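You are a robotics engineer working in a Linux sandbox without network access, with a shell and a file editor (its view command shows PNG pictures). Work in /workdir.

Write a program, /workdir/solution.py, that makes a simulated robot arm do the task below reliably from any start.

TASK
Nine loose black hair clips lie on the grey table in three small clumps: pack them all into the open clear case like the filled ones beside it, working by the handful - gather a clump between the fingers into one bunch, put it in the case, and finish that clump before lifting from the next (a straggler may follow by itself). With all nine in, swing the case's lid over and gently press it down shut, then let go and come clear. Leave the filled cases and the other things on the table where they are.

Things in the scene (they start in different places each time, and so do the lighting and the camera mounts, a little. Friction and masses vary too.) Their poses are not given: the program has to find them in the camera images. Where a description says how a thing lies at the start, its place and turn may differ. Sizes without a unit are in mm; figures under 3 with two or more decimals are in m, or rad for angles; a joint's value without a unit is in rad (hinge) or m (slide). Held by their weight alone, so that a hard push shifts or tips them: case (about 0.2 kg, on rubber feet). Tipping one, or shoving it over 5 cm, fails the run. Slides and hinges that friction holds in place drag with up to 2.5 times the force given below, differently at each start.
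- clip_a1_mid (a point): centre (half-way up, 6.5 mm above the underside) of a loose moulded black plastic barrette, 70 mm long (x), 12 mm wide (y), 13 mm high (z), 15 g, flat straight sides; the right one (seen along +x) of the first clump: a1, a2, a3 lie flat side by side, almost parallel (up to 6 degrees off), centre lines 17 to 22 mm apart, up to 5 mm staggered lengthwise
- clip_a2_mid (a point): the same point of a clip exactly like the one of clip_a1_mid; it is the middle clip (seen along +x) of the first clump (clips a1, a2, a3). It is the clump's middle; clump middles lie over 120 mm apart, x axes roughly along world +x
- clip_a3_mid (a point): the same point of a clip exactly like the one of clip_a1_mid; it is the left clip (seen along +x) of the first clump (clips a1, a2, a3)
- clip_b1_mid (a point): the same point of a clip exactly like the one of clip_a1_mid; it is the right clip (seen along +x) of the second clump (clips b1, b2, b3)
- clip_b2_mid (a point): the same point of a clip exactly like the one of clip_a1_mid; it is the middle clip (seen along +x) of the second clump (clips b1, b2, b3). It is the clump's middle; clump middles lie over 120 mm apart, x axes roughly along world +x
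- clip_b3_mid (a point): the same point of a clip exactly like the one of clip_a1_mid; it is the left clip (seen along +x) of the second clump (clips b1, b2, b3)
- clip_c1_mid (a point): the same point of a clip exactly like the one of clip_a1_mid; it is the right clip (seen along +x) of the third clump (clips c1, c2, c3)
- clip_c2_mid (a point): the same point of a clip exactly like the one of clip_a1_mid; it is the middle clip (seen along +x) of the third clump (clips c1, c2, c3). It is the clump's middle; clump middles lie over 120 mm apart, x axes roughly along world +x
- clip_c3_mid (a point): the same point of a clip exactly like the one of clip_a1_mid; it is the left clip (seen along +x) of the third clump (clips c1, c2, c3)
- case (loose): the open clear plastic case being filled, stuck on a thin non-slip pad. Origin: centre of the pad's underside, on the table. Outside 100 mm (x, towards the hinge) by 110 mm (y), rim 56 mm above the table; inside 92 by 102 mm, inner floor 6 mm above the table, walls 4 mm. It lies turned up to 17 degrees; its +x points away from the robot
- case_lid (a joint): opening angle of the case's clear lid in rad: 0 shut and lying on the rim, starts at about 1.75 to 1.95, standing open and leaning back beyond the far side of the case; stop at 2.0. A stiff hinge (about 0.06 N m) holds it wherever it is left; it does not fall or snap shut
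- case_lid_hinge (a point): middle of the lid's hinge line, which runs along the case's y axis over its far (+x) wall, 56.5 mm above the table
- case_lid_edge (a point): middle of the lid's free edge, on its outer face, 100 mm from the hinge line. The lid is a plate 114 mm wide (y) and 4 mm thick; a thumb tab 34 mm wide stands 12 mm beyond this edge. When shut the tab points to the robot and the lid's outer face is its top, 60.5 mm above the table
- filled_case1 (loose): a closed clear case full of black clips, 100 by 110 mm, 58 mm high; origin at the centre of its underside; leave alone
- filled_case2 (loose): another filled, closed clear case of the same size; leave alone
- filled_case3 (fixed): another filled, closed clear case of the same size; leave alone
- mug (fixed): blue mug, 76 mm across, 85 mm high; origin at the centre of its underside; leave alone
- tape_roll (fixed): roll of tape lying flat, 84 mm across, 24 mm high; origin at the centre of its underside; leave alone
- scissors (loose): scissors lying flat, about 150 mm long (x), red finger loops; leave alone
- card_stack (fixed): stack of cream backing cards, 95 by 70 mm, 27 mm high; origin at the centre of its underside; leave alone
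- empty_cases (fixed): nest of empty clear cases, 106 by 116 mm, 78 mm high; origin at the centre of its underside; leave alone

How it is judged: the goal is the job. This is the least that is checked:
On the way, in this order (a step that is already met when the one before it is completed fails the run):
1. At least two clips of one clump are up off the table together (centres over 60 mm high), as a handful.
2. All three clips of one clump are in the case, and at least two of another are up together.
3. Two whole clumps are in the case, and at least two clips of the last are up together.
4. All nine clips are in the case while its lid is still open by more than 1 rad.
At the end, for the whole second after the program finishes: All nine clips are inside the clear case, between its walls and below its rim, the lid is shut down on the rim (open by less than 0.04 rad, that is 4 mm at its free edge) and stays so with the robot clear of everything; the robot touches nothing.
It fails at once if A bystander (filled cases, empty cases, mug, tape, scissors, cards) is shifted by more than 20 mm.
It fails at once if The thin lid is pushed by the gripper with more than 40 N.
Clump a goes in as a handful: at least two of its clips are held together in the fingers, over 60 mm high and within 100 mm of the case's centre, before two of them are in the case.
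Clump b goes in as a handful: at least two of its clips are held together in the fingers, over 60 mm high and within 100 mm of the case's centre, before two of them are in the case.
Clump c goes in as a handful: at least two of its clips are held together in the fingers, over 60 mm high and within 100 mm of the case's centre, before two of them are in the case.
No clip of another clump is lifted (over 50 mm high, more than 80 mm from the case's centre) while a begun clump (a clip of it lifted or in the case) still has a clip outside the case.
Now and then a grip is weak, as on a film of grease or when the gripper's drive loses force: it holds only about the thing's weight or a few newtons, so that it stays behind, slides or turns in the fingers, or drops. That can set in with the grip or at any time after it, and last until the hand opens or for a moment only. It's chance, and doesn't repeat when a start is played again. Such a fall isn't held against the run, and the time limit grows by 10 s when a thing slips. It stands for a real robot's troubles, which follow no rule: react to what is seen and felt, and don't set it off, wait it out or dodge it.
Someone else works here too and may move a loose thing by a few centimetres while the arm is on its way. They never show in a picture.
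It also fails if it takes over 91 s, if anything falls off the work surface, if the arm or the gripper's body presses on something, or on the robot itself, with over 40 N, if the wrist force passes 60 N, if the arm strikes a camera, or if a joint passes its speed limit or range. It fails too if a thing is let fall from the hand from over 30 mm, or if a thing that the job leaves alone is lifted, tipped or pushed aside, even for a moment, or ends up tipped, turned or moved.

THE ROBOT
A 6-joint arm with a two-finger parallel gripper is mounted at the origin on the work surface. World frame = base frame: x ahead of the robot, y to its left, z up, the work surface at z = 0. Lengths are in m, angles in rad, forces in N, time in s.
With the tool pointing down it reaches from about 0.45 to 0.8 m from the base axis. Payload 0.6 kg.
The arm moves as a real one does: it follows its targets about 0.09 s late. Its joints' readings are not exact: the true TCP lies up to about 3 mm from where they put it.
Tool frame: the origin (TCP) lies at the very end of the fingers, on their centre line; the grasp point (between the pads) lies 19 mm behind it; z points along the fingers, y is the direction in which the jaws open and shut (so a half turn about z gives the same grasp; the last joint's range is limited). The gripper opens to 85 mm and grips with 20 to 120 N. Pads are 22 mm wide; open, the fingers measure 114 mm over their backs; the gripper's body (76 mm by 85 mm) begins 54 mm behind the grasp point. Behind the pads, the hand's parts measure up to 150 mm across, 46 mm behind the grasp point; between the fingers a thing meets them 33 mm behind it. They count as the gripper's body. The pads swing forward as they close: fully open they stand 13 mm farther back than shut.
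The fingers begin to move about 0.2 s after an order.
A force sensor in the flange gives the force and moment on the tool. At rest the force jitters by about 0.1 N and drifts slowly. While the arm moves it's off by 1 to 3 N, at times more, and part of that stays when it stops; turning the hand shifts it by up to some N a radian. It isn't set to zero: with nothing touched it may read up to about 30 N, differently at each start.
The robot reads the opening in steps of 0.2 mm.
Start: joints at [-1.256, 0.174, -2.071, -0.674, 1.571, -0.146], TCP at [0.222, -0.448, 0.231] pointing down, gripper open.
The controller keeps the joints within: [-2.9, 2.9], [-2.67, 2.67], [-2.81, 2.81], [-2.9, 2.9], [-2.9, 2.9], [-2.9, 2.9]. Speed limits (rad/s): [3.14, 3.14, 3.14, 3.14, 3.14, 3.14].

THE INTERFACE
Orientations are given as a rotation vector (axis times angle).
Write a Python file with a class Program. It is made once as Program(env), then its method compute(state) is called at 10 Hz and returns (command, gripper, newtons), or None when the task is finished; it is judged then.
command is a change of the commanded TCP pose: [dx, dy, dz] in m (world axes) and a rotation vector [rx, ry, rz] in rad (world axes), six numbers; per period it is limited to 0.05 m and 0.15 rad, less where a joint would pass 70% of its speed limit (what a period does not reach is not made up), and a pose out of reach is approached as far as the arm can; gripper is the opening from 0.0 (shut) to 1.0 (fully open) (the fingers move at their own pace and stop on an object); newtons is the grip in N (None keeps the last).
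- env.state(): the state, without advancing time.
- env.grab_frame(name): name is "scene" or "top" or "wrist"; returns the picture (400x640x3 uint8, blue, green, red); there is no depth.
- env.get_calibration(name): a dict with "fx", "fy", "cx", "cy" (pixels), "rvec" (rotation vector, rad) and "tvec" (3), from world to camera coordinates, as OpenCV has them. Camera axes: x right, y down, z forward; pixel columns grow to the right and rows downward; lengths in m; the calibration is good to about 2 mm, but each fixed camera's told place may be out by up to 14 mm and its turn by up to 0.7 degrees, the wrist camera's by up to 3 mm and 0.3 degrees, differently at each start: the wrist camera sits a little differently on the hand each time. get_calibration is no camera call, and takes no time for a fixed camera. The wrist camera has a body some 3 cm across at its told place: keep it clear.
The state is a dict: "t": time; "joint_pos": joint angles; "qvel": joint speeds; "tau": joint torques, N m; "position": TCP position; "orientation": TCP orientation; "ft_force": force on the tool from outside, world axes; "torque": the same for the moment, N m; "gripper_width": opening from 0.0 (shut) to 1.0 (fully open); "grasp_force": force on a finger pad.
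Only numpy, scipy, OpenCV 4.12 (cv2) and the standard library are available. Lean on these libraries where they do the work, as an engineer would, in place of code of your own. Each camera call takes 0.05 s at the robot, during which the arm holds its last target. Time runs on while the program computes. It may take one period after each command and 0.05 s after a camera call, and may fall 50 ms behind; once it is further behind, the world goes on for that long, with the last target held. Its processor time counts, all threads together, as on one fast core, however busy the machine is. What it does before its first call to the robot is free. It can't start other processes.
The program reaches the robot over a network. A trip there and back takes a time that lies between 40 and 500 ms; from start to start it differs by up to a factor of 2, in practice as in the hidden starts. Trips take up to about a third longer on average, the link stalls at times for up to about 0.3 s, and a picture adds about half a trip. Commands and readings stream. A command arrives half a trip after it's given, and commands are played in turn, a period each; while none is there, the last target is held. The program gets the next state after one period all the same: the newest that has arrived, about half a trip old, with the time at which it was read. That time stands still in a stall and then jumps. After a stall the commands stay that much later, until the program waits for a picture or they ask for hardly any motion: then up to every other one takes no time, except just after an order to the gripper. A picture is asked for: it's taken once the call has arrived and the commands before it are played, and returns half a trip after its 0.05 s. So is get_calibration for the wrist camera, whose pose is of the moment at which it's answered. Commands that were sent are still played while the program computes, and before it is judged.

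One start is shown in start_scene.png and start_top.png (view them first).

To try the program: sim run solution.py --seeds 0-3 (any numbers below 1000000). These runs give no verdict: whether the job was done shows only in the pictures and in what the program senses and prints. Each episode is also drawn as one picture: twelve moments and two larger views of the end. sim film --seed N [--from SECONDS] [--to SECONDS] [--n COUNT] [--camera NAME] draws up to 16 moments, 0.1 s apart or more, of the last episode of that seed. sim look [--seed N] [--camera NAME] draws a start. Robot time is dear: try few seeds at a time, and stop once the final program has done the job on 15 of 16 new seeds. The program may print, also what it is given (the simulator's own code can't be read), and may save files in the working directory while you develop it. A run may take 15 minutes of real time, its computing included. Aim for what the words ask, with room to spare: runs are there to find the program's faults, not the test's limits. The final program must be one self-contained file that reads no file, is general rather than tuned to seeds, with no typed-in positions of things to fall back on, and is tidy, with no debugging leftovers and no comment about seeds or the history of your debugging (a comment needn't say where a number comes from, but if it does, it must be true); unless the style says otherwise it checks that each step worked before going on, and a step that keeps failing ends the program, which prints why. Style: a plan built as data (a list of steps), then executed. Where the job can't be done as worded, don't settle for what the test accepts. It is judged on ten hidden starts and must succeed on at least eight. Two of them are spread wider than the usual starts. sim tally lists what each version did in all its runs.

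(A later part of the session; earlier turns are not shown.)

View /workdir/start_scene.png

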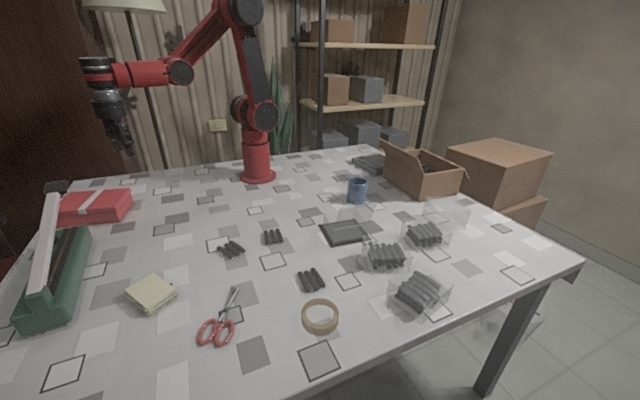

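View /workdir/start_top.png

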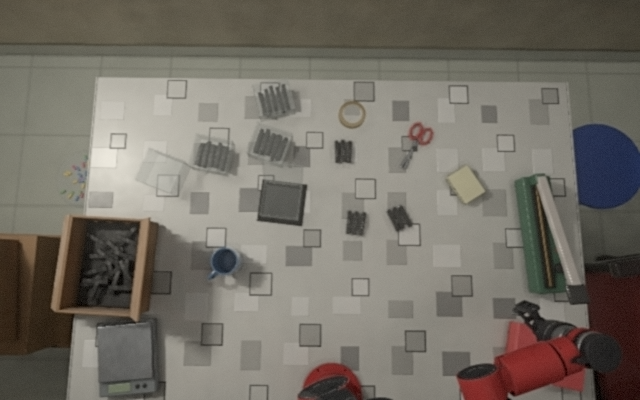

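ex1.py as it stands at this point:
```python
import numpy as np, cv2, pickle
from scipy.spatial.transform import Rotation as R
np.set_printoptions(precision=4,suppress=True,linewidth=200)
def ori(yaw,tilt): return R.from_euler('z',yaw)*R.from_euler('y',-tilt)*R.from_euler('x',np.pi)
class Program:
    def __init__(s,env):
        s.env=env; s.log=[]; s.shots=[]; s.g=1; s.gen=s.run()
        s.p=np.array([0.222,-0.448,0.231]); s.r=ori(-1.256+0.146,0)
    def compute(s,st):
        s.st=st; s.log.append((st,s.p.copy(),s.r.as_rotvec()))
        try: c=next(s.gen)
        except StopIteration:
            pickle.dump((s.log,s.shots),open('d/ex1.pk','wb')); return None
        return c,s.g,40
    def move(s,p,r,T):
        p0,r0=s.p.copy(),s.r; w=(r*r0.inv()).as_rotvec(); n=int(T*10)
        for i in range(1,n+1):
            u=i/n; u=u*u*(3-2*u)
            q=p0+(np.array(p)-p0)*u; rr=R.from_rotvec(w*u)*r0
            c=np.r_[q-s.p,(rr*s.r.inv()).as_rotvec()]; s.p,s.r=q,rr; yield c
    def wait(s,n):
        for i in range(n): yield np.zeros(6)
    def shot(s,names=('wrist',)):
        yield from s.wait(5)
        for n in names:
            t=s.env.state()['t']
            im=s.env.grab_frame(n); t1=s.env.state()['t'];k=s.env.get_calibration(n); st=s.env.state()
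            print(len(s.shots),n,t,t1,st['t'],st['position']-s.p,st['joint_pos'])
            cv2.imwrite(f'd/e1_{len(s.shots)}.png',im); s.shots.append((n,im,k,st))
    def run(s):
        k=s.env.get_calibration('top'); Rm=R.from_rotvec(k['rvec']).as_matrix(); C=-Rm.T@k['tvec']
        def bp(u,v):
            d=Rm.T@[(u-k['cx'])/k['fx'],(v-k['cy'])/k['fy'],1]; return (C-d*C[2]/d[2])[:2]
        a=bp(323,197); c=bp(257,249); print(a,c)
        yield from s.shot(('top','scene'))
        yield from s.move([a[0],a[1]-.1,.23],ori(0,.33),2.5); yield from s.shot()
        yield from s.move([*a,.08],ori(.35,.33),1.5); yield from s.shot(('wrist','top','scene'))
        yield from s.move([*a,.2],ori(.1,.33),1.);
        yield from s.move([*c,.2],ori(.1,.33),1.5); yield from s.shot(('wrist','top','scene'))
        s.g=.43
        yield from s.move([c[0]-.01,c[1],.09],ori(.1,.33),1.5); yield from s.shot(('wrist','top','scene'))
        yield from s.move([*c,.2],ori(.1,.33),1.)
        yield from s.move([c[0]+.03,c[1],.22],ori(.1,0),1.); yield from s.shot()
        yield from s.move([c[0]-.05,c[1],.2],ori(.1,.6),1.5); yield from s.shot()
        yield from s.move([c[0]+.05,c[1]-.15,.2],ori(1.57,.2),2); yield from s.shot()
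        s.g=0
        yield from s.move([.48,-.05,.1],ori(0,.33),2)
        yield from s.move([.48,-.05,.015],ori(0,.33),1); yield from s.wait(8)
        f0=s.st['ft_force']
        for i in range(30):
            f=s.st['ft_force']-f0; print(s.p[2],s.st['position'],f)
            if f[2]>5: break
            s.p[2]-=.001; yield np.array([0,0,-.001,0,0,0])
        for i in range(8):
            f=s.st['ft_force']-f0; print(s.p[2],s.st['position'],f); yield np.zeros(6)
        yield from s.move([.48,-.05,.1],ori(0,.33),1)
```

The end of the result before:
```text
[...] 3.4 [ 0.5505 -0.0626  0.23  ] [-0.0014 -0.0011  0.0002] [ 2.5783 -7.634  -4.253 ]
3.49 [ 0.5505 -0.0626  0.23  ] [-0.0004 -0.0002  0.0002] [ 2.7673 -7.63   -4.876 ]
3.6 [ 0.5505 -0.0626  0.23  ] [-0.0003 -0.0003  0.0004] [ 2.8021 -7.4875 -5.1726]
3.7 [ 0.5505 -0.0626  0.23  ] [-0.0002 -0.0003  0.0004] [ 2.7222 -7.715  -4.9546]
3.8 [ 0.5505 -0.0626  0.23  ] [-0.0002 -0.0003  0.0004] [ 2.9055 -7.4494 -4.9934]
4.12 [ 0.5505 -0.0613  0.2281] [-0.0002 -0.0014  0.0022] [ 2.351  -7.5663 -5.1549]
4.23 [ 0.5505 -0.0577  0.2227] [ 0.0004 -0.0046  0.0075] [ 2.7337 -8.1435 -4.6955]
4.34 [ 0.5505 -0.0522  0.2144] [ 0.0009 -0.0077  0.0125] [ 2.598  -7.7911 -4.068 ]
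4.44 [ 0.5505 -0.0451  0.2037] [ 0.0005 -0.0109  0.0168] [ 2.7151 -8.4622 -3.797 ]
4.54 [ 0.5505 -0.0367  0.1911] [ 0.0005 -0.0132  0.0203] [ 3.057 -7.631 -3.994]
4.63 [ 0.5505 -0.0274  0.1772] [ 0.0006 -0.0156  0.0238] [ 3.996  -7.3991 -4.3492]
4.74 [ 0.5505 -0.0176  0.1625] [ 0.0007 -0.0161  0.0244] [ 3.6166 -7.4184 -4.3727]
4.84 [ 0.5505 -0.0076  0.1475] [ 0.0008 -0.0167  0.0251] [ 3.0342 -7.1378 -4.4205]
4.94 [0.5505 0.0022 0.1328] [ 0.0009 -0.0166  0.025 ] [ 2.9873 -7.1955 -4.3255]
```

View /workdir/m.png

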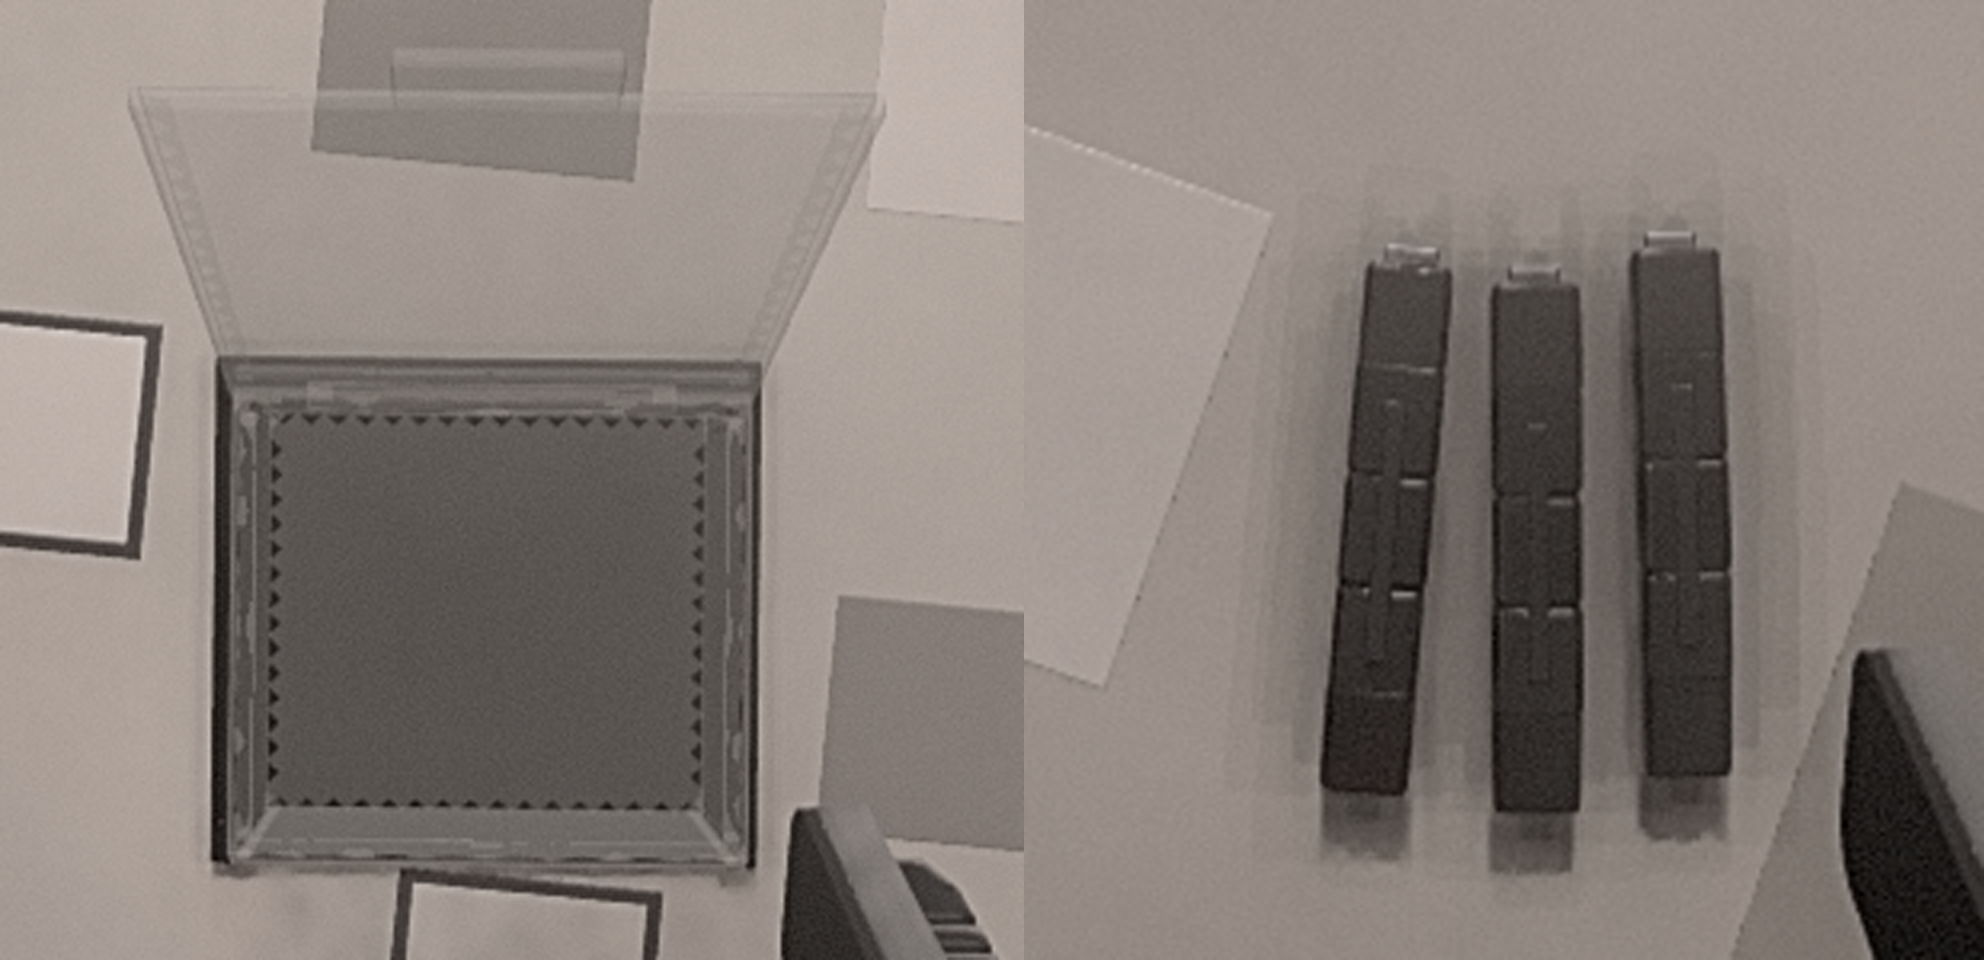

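```bash
cd /workdir; mkdir -p looks; for s in $(seq 1 48); do f=$(sim look --seed $s --camera top | sed 's/picture: //'); mv $f looks/top_$s.png; done; cat > reg.py <<'E'
import cv2,numpy as np,pickle
from scipy.spatial.transform import Rotation as R
k=pickle.load(open('d/s_top.pk','rb'));ref=cv2.imread('d/s_top.png')
Rm=R.from_rotvec(k['rvec']).as_matrix();K=np.array([[k['fx'],0,k['cx']],[0,k['fy'],k['cy']],[0,0,1]])
H=K@np.c_[Rm[:,0],Rm[:,1],k['tvec']]
s=cv2.SIFT_create(contrastThreshold=.01);m=np.zeros((400,640),np.uint8);m[70:,80:590]=1
k0,d0=s.detectAndCompute(ref,m);out=[];cal={}
G=np.array([[0,-.002,.9],[-.002,0,.5],[0,0,1]])
for i in range(1,49):
    im=cv2.imread(f'looks/top_{i}.png');k1,d1=s.detectAndCompute(im,None)
    mm=[a for l in cv2.BFMatcher().knnMatch(d0,d1,k=2) for a in l if np.hypot(*np.subtract(k0[a.queryIdx].pt,k1[a.trainIdx].pt))<35]
    A,inl=cv2.findHomography(np.float32([k0[a.queryIdx].pt for a in mm]),np.float32([k1[a.trainIdx].pt for a in mm]),cv2.RANSAC,1.2)
    p=np.float64([k0[a.queryIdx].pt for a in mm])[inl[:,0]>0];q=np.float64([k1[a.trainIdx].pt for a in mm])[inl[:,0]>0]
    w=cv2.perspectiveTransform(p[None],np.linalg.inv(H))[0]
    _,rv,tv=cv2.solvePnP(np.c_[w,np.zeros(len(w))],q,K,None,np.array(k['rvec']).copy().reshape(3,1),np.array(k['tvec']).copy().reshape(3,1),True)
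    cal[i]=dict(k,rvec=rv.ravel(),tvec=tv.ravel())
    o=cv2.warpPerspective(im,A@H@G,(450,330),flags=cv2.WARP_INVERSE_MAP|2)
    cv2.circle(o,(250,450),225,(0,255,0),1);cv2.putText(o,str(i),(5,20),0,.7,(0,0,255),2);out.append(o)
pickle.dump(cal,open('looks/cal.pk','wb'))
for j in range(2): cv2.imwrite(f'm{j}.png',np.vstack([np.hstack(out[24*j+4*r:24*j+4*r+4]) for r in range(6)]))
E
python3 reg.py
```

View /workdir/m0.png

View /workdir/m1.png

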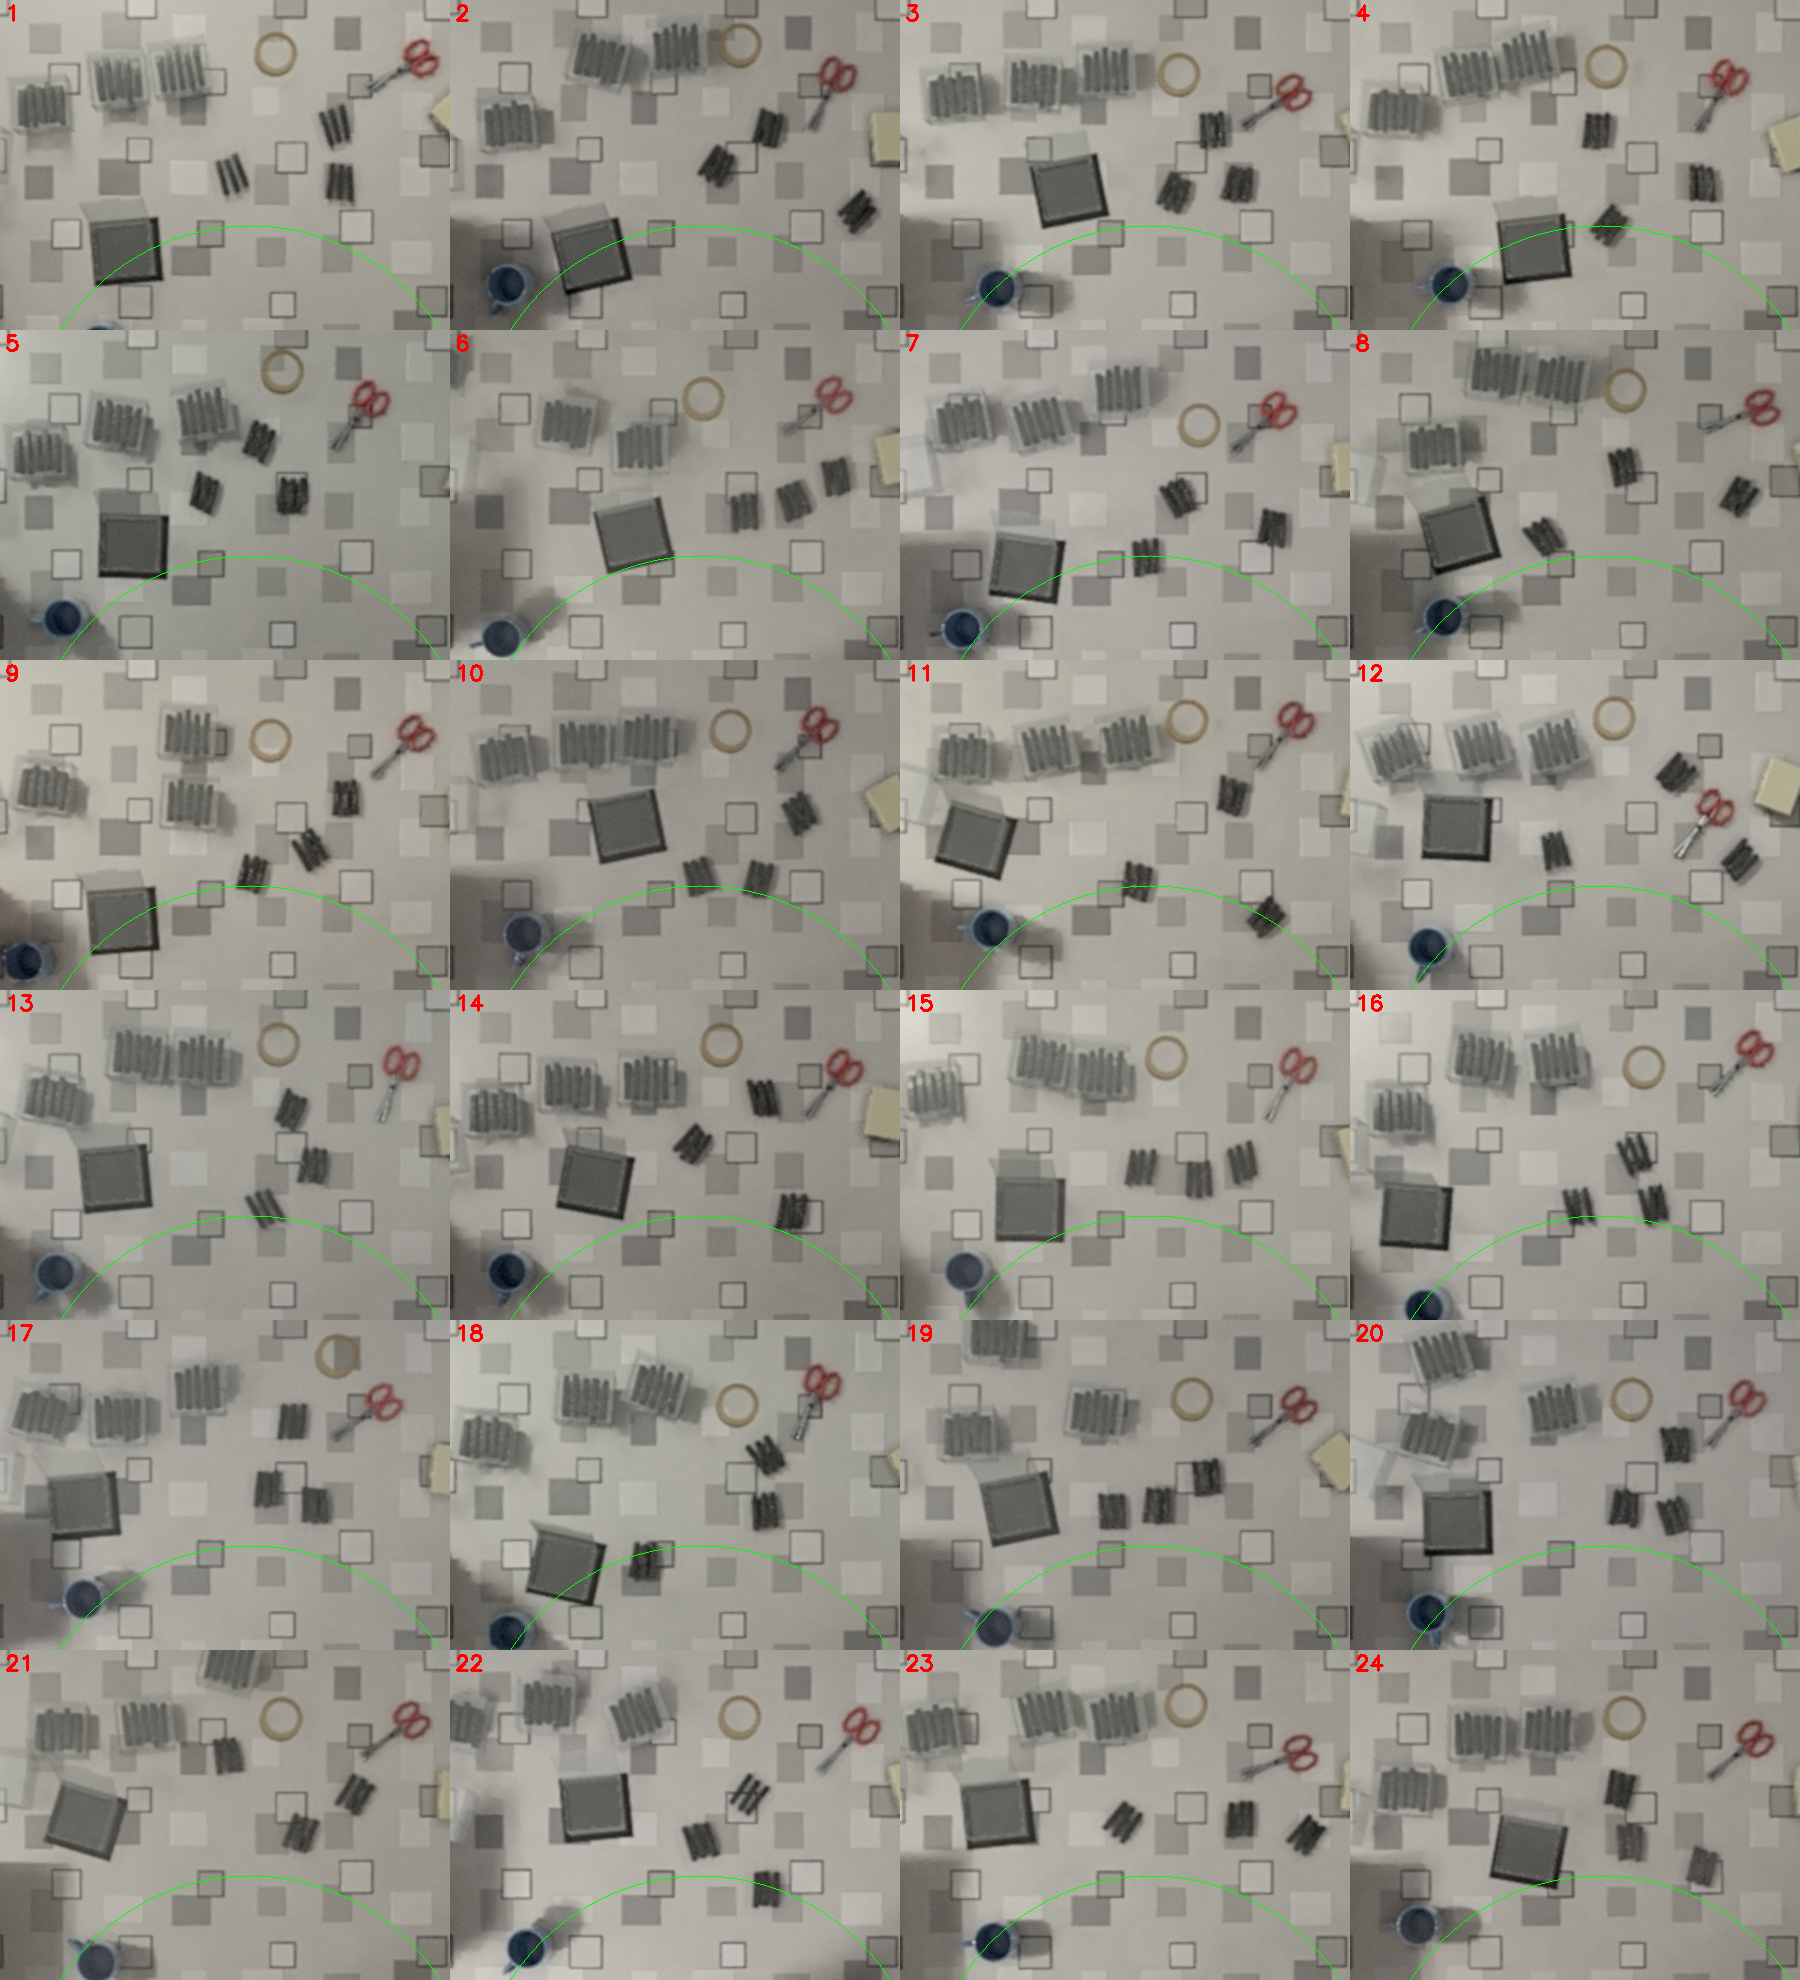

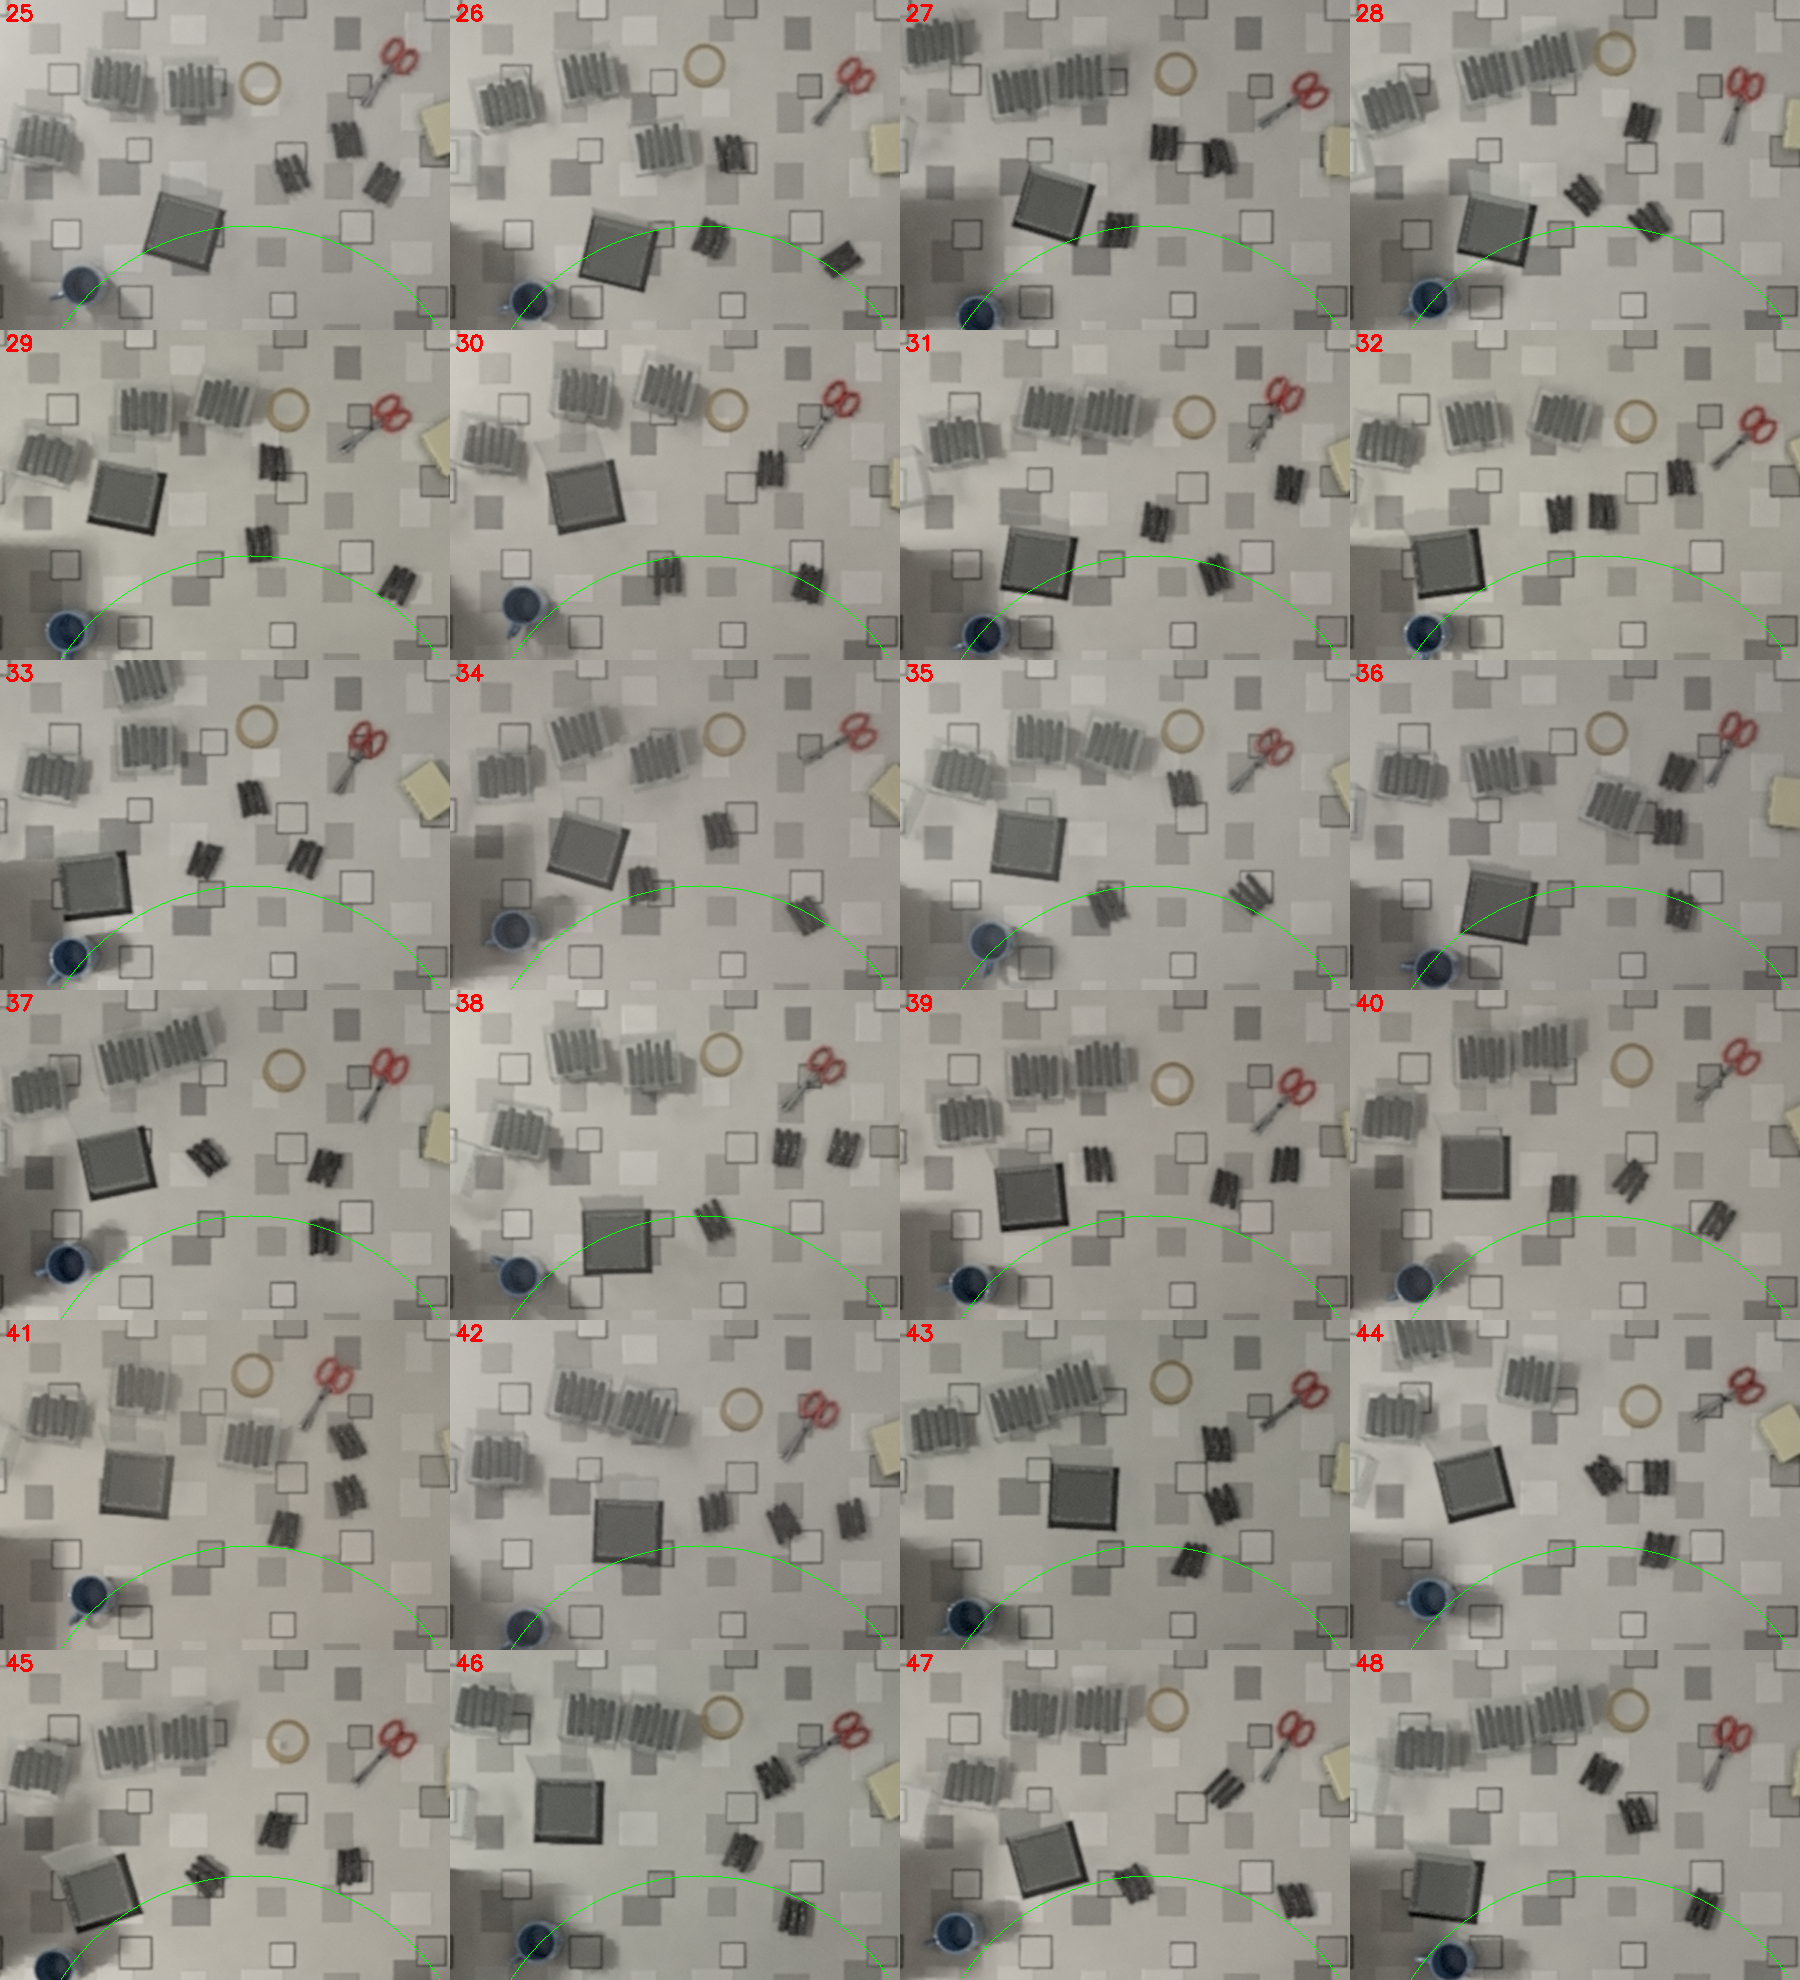

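```bash
cd /workdir; python3 - <<'E'
s=open('ex1.py').read()
s=s[:s.index('    def run(s):')].replace('ex1.pk','ex2.pk').replace('e1_','e2_')+'''    def run(s):
        yield from s.move([.46,-.1,.1],ori(0,.3),2.5)
        yield from s.move([.46,-.0,.02],ori(0,.3),1); yield from s.wait(4)
        for i in range(16):
            yield from s.move([.455-.005*i,0,.015],ori(0,.3),.2); yield from s.wait(2)
            print(s.p,s.st['position']-s.p,s.st['joint_pos'],s.st['tau'],s.st['ft_force'])
            if abs(s.st['position']-s.p).max()>.004: break
        yield from s.shot(('scene',))
        yield from s.move([.46,0,.1],ori(0,.3),1)
        yield from s.move([.55,-.35,.1],ori(-1.2,.3),2)
        for g in (.8,.45,0):
            s.g=g; yield from s.wait(5);yield from s.shot(('wrist',))
        yield from s.move([.85,-.3,.3],ori(-.3,0),2); s.g=.45
        yield from s.wait(5);yield from s.shot(('scene',))
'''
open('ex2.py','w').write(s)
E
sim run ex2.py --seeds 1;python3 -c "
import cv2,numpy as np
r=lambda i:cv2.imread(f'd/e2_{i}.png')
a=cv2.resize(r(0)[40:240,160:480],None,fx=2,fy=2,interpolation=2)
cv2.imwrite('m.png',np.vstack([np.hstack([a,r(1)]),np.hstack([r(2),r(3)]),np.hstack([r(4),r(4)*0])]))
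"
```

View /workdir/m.png

```text
seed 1: stopped at 9.38 s: the arm or the gripper's body pressed on something with over 40 N (9.38 s)
  peaks (forces smoothed over 0.04 s; joint_speed as a share of its limit): {'wrist_N': 2.34, 'joint_speed': 0.31}
  printed:
    [0.455 0.    0.015] [-0.0002  0.     -0.    ] [-0.1882  1.2062 -2.5006 -2.4297  1.6256 -0.1799] [ -1.1408 -28.8441  -3.3275  -5.645    0.2549  -0.1863] [ 2.6717 -7.7729 -5.2749]
    [0.45  0.    0.015] [-0.0001 -0.0001  0.0001] [-0.1912  1.2195 -2.5157 -2.4587  1.6268 -0.1826] [ -1.1558 -25.7714  -3.4612  -5.4719   0.2717  -0.1832] [ 2.6202 -7.9804 -4.9857]
    [0.445 0.    0.015] [-0.0002 -0.0001  0.0001] [-0.1938  1.2336 -2.5306 -2.4873  1.6277 -0.1851] [ -1.1468 -25.721   -3.7969  -5.4778   0.2786  -0.156 ] [ 2.7506 -8.0536 -4.7756]
    [0.44  0.    0.015] [-0.0002 -0.0001  0.    ] [-0.1964  1.2486 -2.5453 -2.5168  1.6284 -0.1877] [ -1.1425 -25.6076  -4.1821  -5.4457   0.2847  -0.1905] [ 2.5203 -7.7073 -4.7305]
    [0.435 0.    0.015] [-0.0002 -0.0001  0.    ] [-0.1992  1.2644 -2.5599 -2.5471  1.6292 -0.1903] [ -1.1458 -25.5407  -4.5379  -5.4656   0.2856  -0.1789] [ 3.1913 -7.7192 -4.8646]
    [0.43  0.    0.015] [-0.0002 -0.0001  0.    ] [-0.202   1.2813 -2.5744 -2.5782  1.63   -0.193 ] [ -1.1419 -25.4605  -4.9131  -5.4398   0.286   -0.1711] [ 2.2545 -7.4008 -5.004 ]
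    [0.425 0.    0.015] [-0.0002 -0.0001  0.    ] [-0.2048  1.2992 -2.5887 -2.6103  1.6309 -0.1957] [ -1.1061 -25.4143  -5.2945  -5.4426   0.2745  -0.1832] [ 2.8549 -7.6637 -4.3538]
    [0.42  0.    0.015] [-0.     -0.0001  0.0001] [-0.2077  1.3176 -2.6026 -2.6426  1.6317 -0.1985] [ -1.0351 -25.875   -5.3596  -5.3036   0.294   -0.1772] [ 3.3752 -8.0273 -5.4347]
    [0.415 0.    0.015] [-0.0002 -0.0001  0.    ] [-0.2108  1.3383 -2.6169 -2.6772  1.6326 -0.2015] [ -1.1095 -25.2818  -5.9912  -5.4321   0.2857  -0.1651] [ 2.7102 -7.9409 -4.6376]
    [0.41  0.    0.015] [-0.0002 -0.0001  0.    ] [-0.214   1.3596 -2.6307 -2.7122  1.6335 -0.2045] [ -1.1173 -25.2125  -6.3653  -5.4401   0.2813  -0.1798] [ 2.8428 -7.7031 -4.7286]
    [0.405 0.    0.015] [-0.0001 -0.0001  0.    ] [-0.2172  1.3819 -2.6443 -2.7479  1.6344 -0.2075] [ -1.0413 -25.5194  -6.5932  -5.3591   0.2769  -0.1941] [ 2.6215 -7.7372 -5.0312]
    [0.4   0.    0.015] [-0.0002 -0.0001 -0.    ] [-0.2205  1.4061 -2.6579 -2.7854  1.6354 -0.2108] [ -1.0991 -25.0989  -7.0908  -5.3952   0.2742  -0.1874] [ 2.3571 -7.4207 -4.8755]
    [0.395 0.    0.015] [-0.0001 -0.0001  0.    ] [-0.2239  1.431  -2.6711 -2.8233  1.6364 -0.214 ] [ -1.0504 -25.4689  -7.3219  -5.3311   0.3056  -0.1759] [ 2.8937 -7.8082 -5.2667]
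seed 1 drawn, picture: /workdir/pics/film_3_1.png
1 run
[ WARN:0@0.008] global loadsave.cpp:275 findDecoder imread_('d/e2_0.png'): can't open/read file: check file path/integrity
Traceback (most recent call last):
  File "<string>", line 4, in <module>
    a=cv2.resize(r(0)[40:240,160:480],None,fx=2,fy=2,interpolation=2)
                 ~~~~^^^^^^^^^^^^^^^^
TypeError: 'NoneType' object is not subscriptable
```

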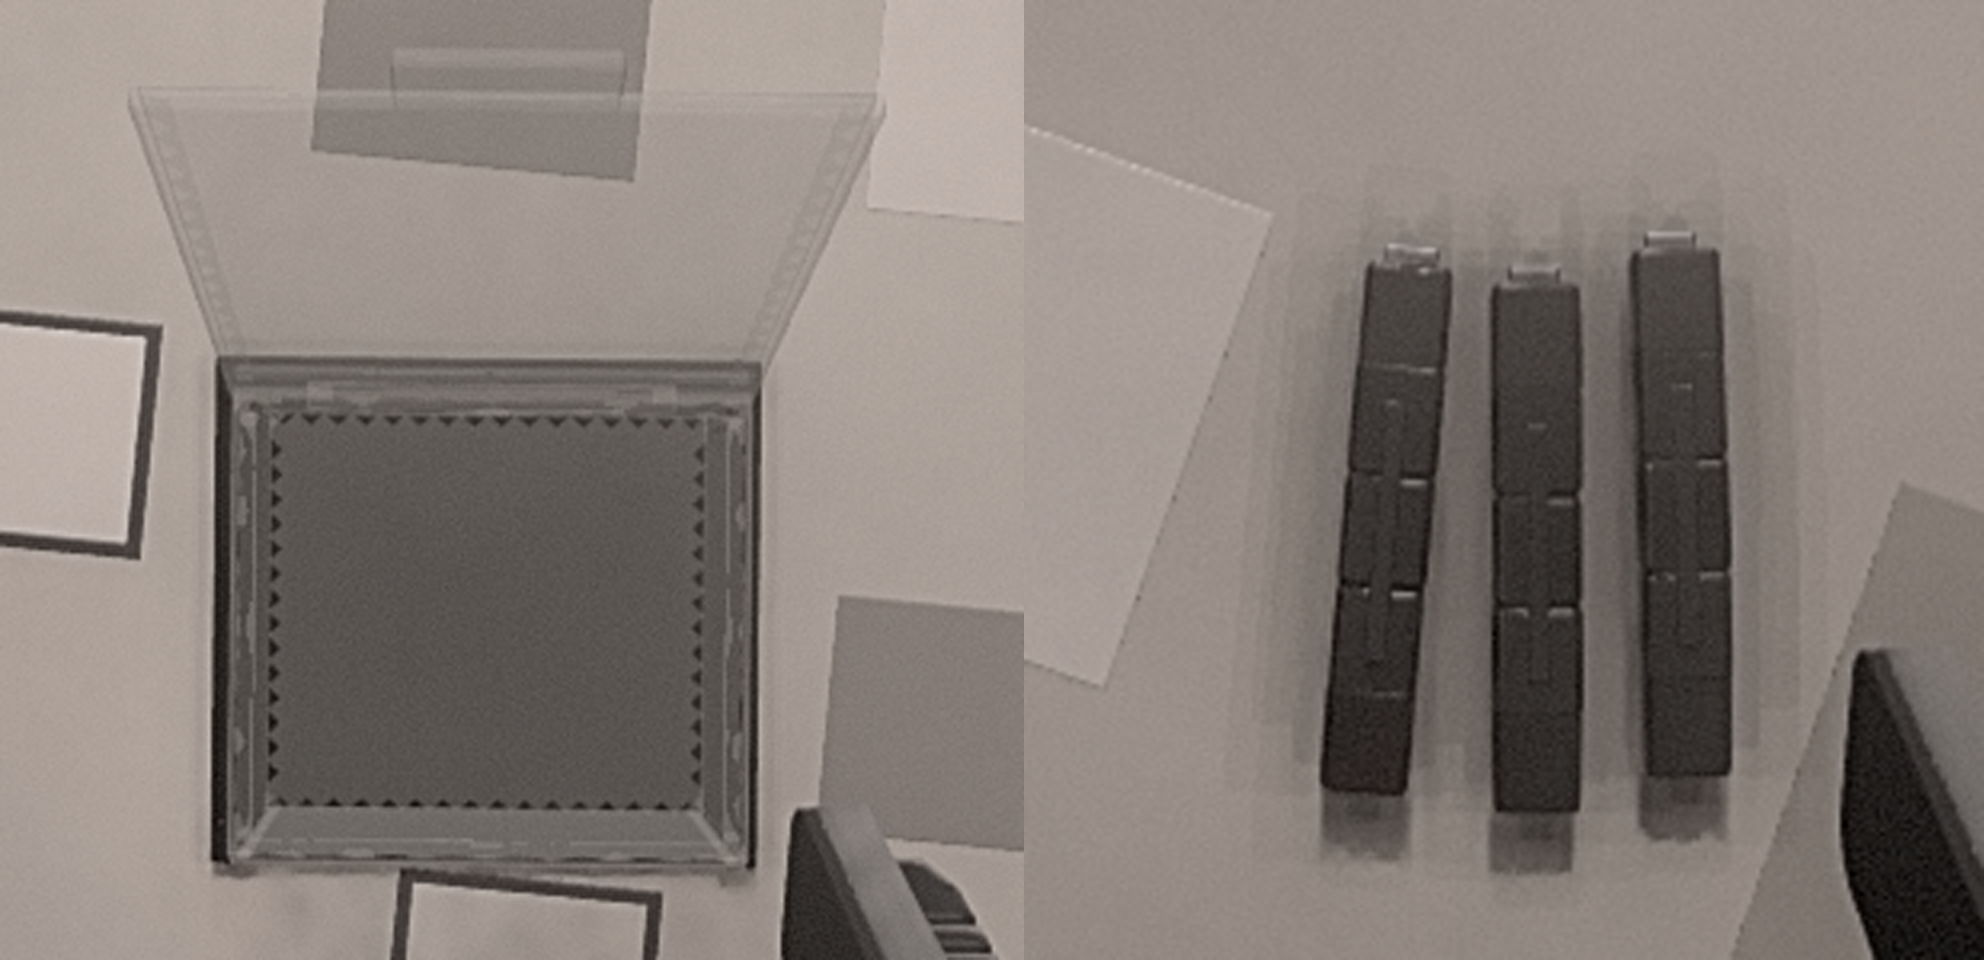

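```bash
cd /workdir; cat > t0.py <<'E'
import cv2,numpy as np,pickle
from scipy.spatial.transform import Rotation as R
def rect(im,k,z,c,yaw,h,res):
    Rm=R.from_rotvec(k['rvec']).as_matrix();K=np.array([[k['fx'],0,k['cx']],[0,k['fy'],k['cy']],[0,0,1]])
    H=K@np.c_[Rm[:,0],Rm[:,1],k['tvec']+z*Rm[:,2]];n=int(2*h/res)
    A=np.array([[np.cos(yaw),-np.sin(yaw),c[0]],[np.sin(yaw),np.cos(yaw),c[1]],[0,0,1]])@np.array([[0,-res,h],[-res,0,h],[0,0,1]])
    return cv2.warpPerspective(im,H@A,(n,n),flags=cv2.WARP_INVERSE_MAP|2)
log,shots=pickle.load(open('d/ex1.pk','rb'))
o=[]
for i in (6,9,12,13):
    p=rect(shots[i][1],shots[i][2],.002,(.395,.24),.083,.1,.0005);o.append(p)
    g=p.mean(2);a=np.diff(g[150:250].mean(0));b=np.diff(g[:,150:250].mean(1))
    l,r,t,bo=a[40:90].argmin()+40,a[310:360].argmax()+310,b[50:100].argmin()+50,b[300:350].argmax()+300
    print(l,r,t,bo,(r-l)/2,(bo-t)/2,(r+l)/4,(t+bo)/4)
cal=pickle.load(open('looks/cal.pk','rb'));q=[]
for i,c in((5,(.69,.02)),(36,(.6,-.08)),(26,(.6,.02)),(41,(.65,0))):
    q.append(rect(cv2.imread(f'looks/top_{i}.png'),cal[i],.05,c,0,.16,.0008))
cv2.imwrite('m.png',np.vstack([np.hstack(o),np.hstack(q)]))
E
python3 t0.py
```

View /workdir/m.png

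```text
84 359 56 311 137.5 127.5 110.75 91.75
84 359 56 312 137.5 128.0 110.75 92.0
83 359 55 314 138.0 129.5 110.5 92.25
85 344 58 314 129.5 128.0 107.25 93.0
```

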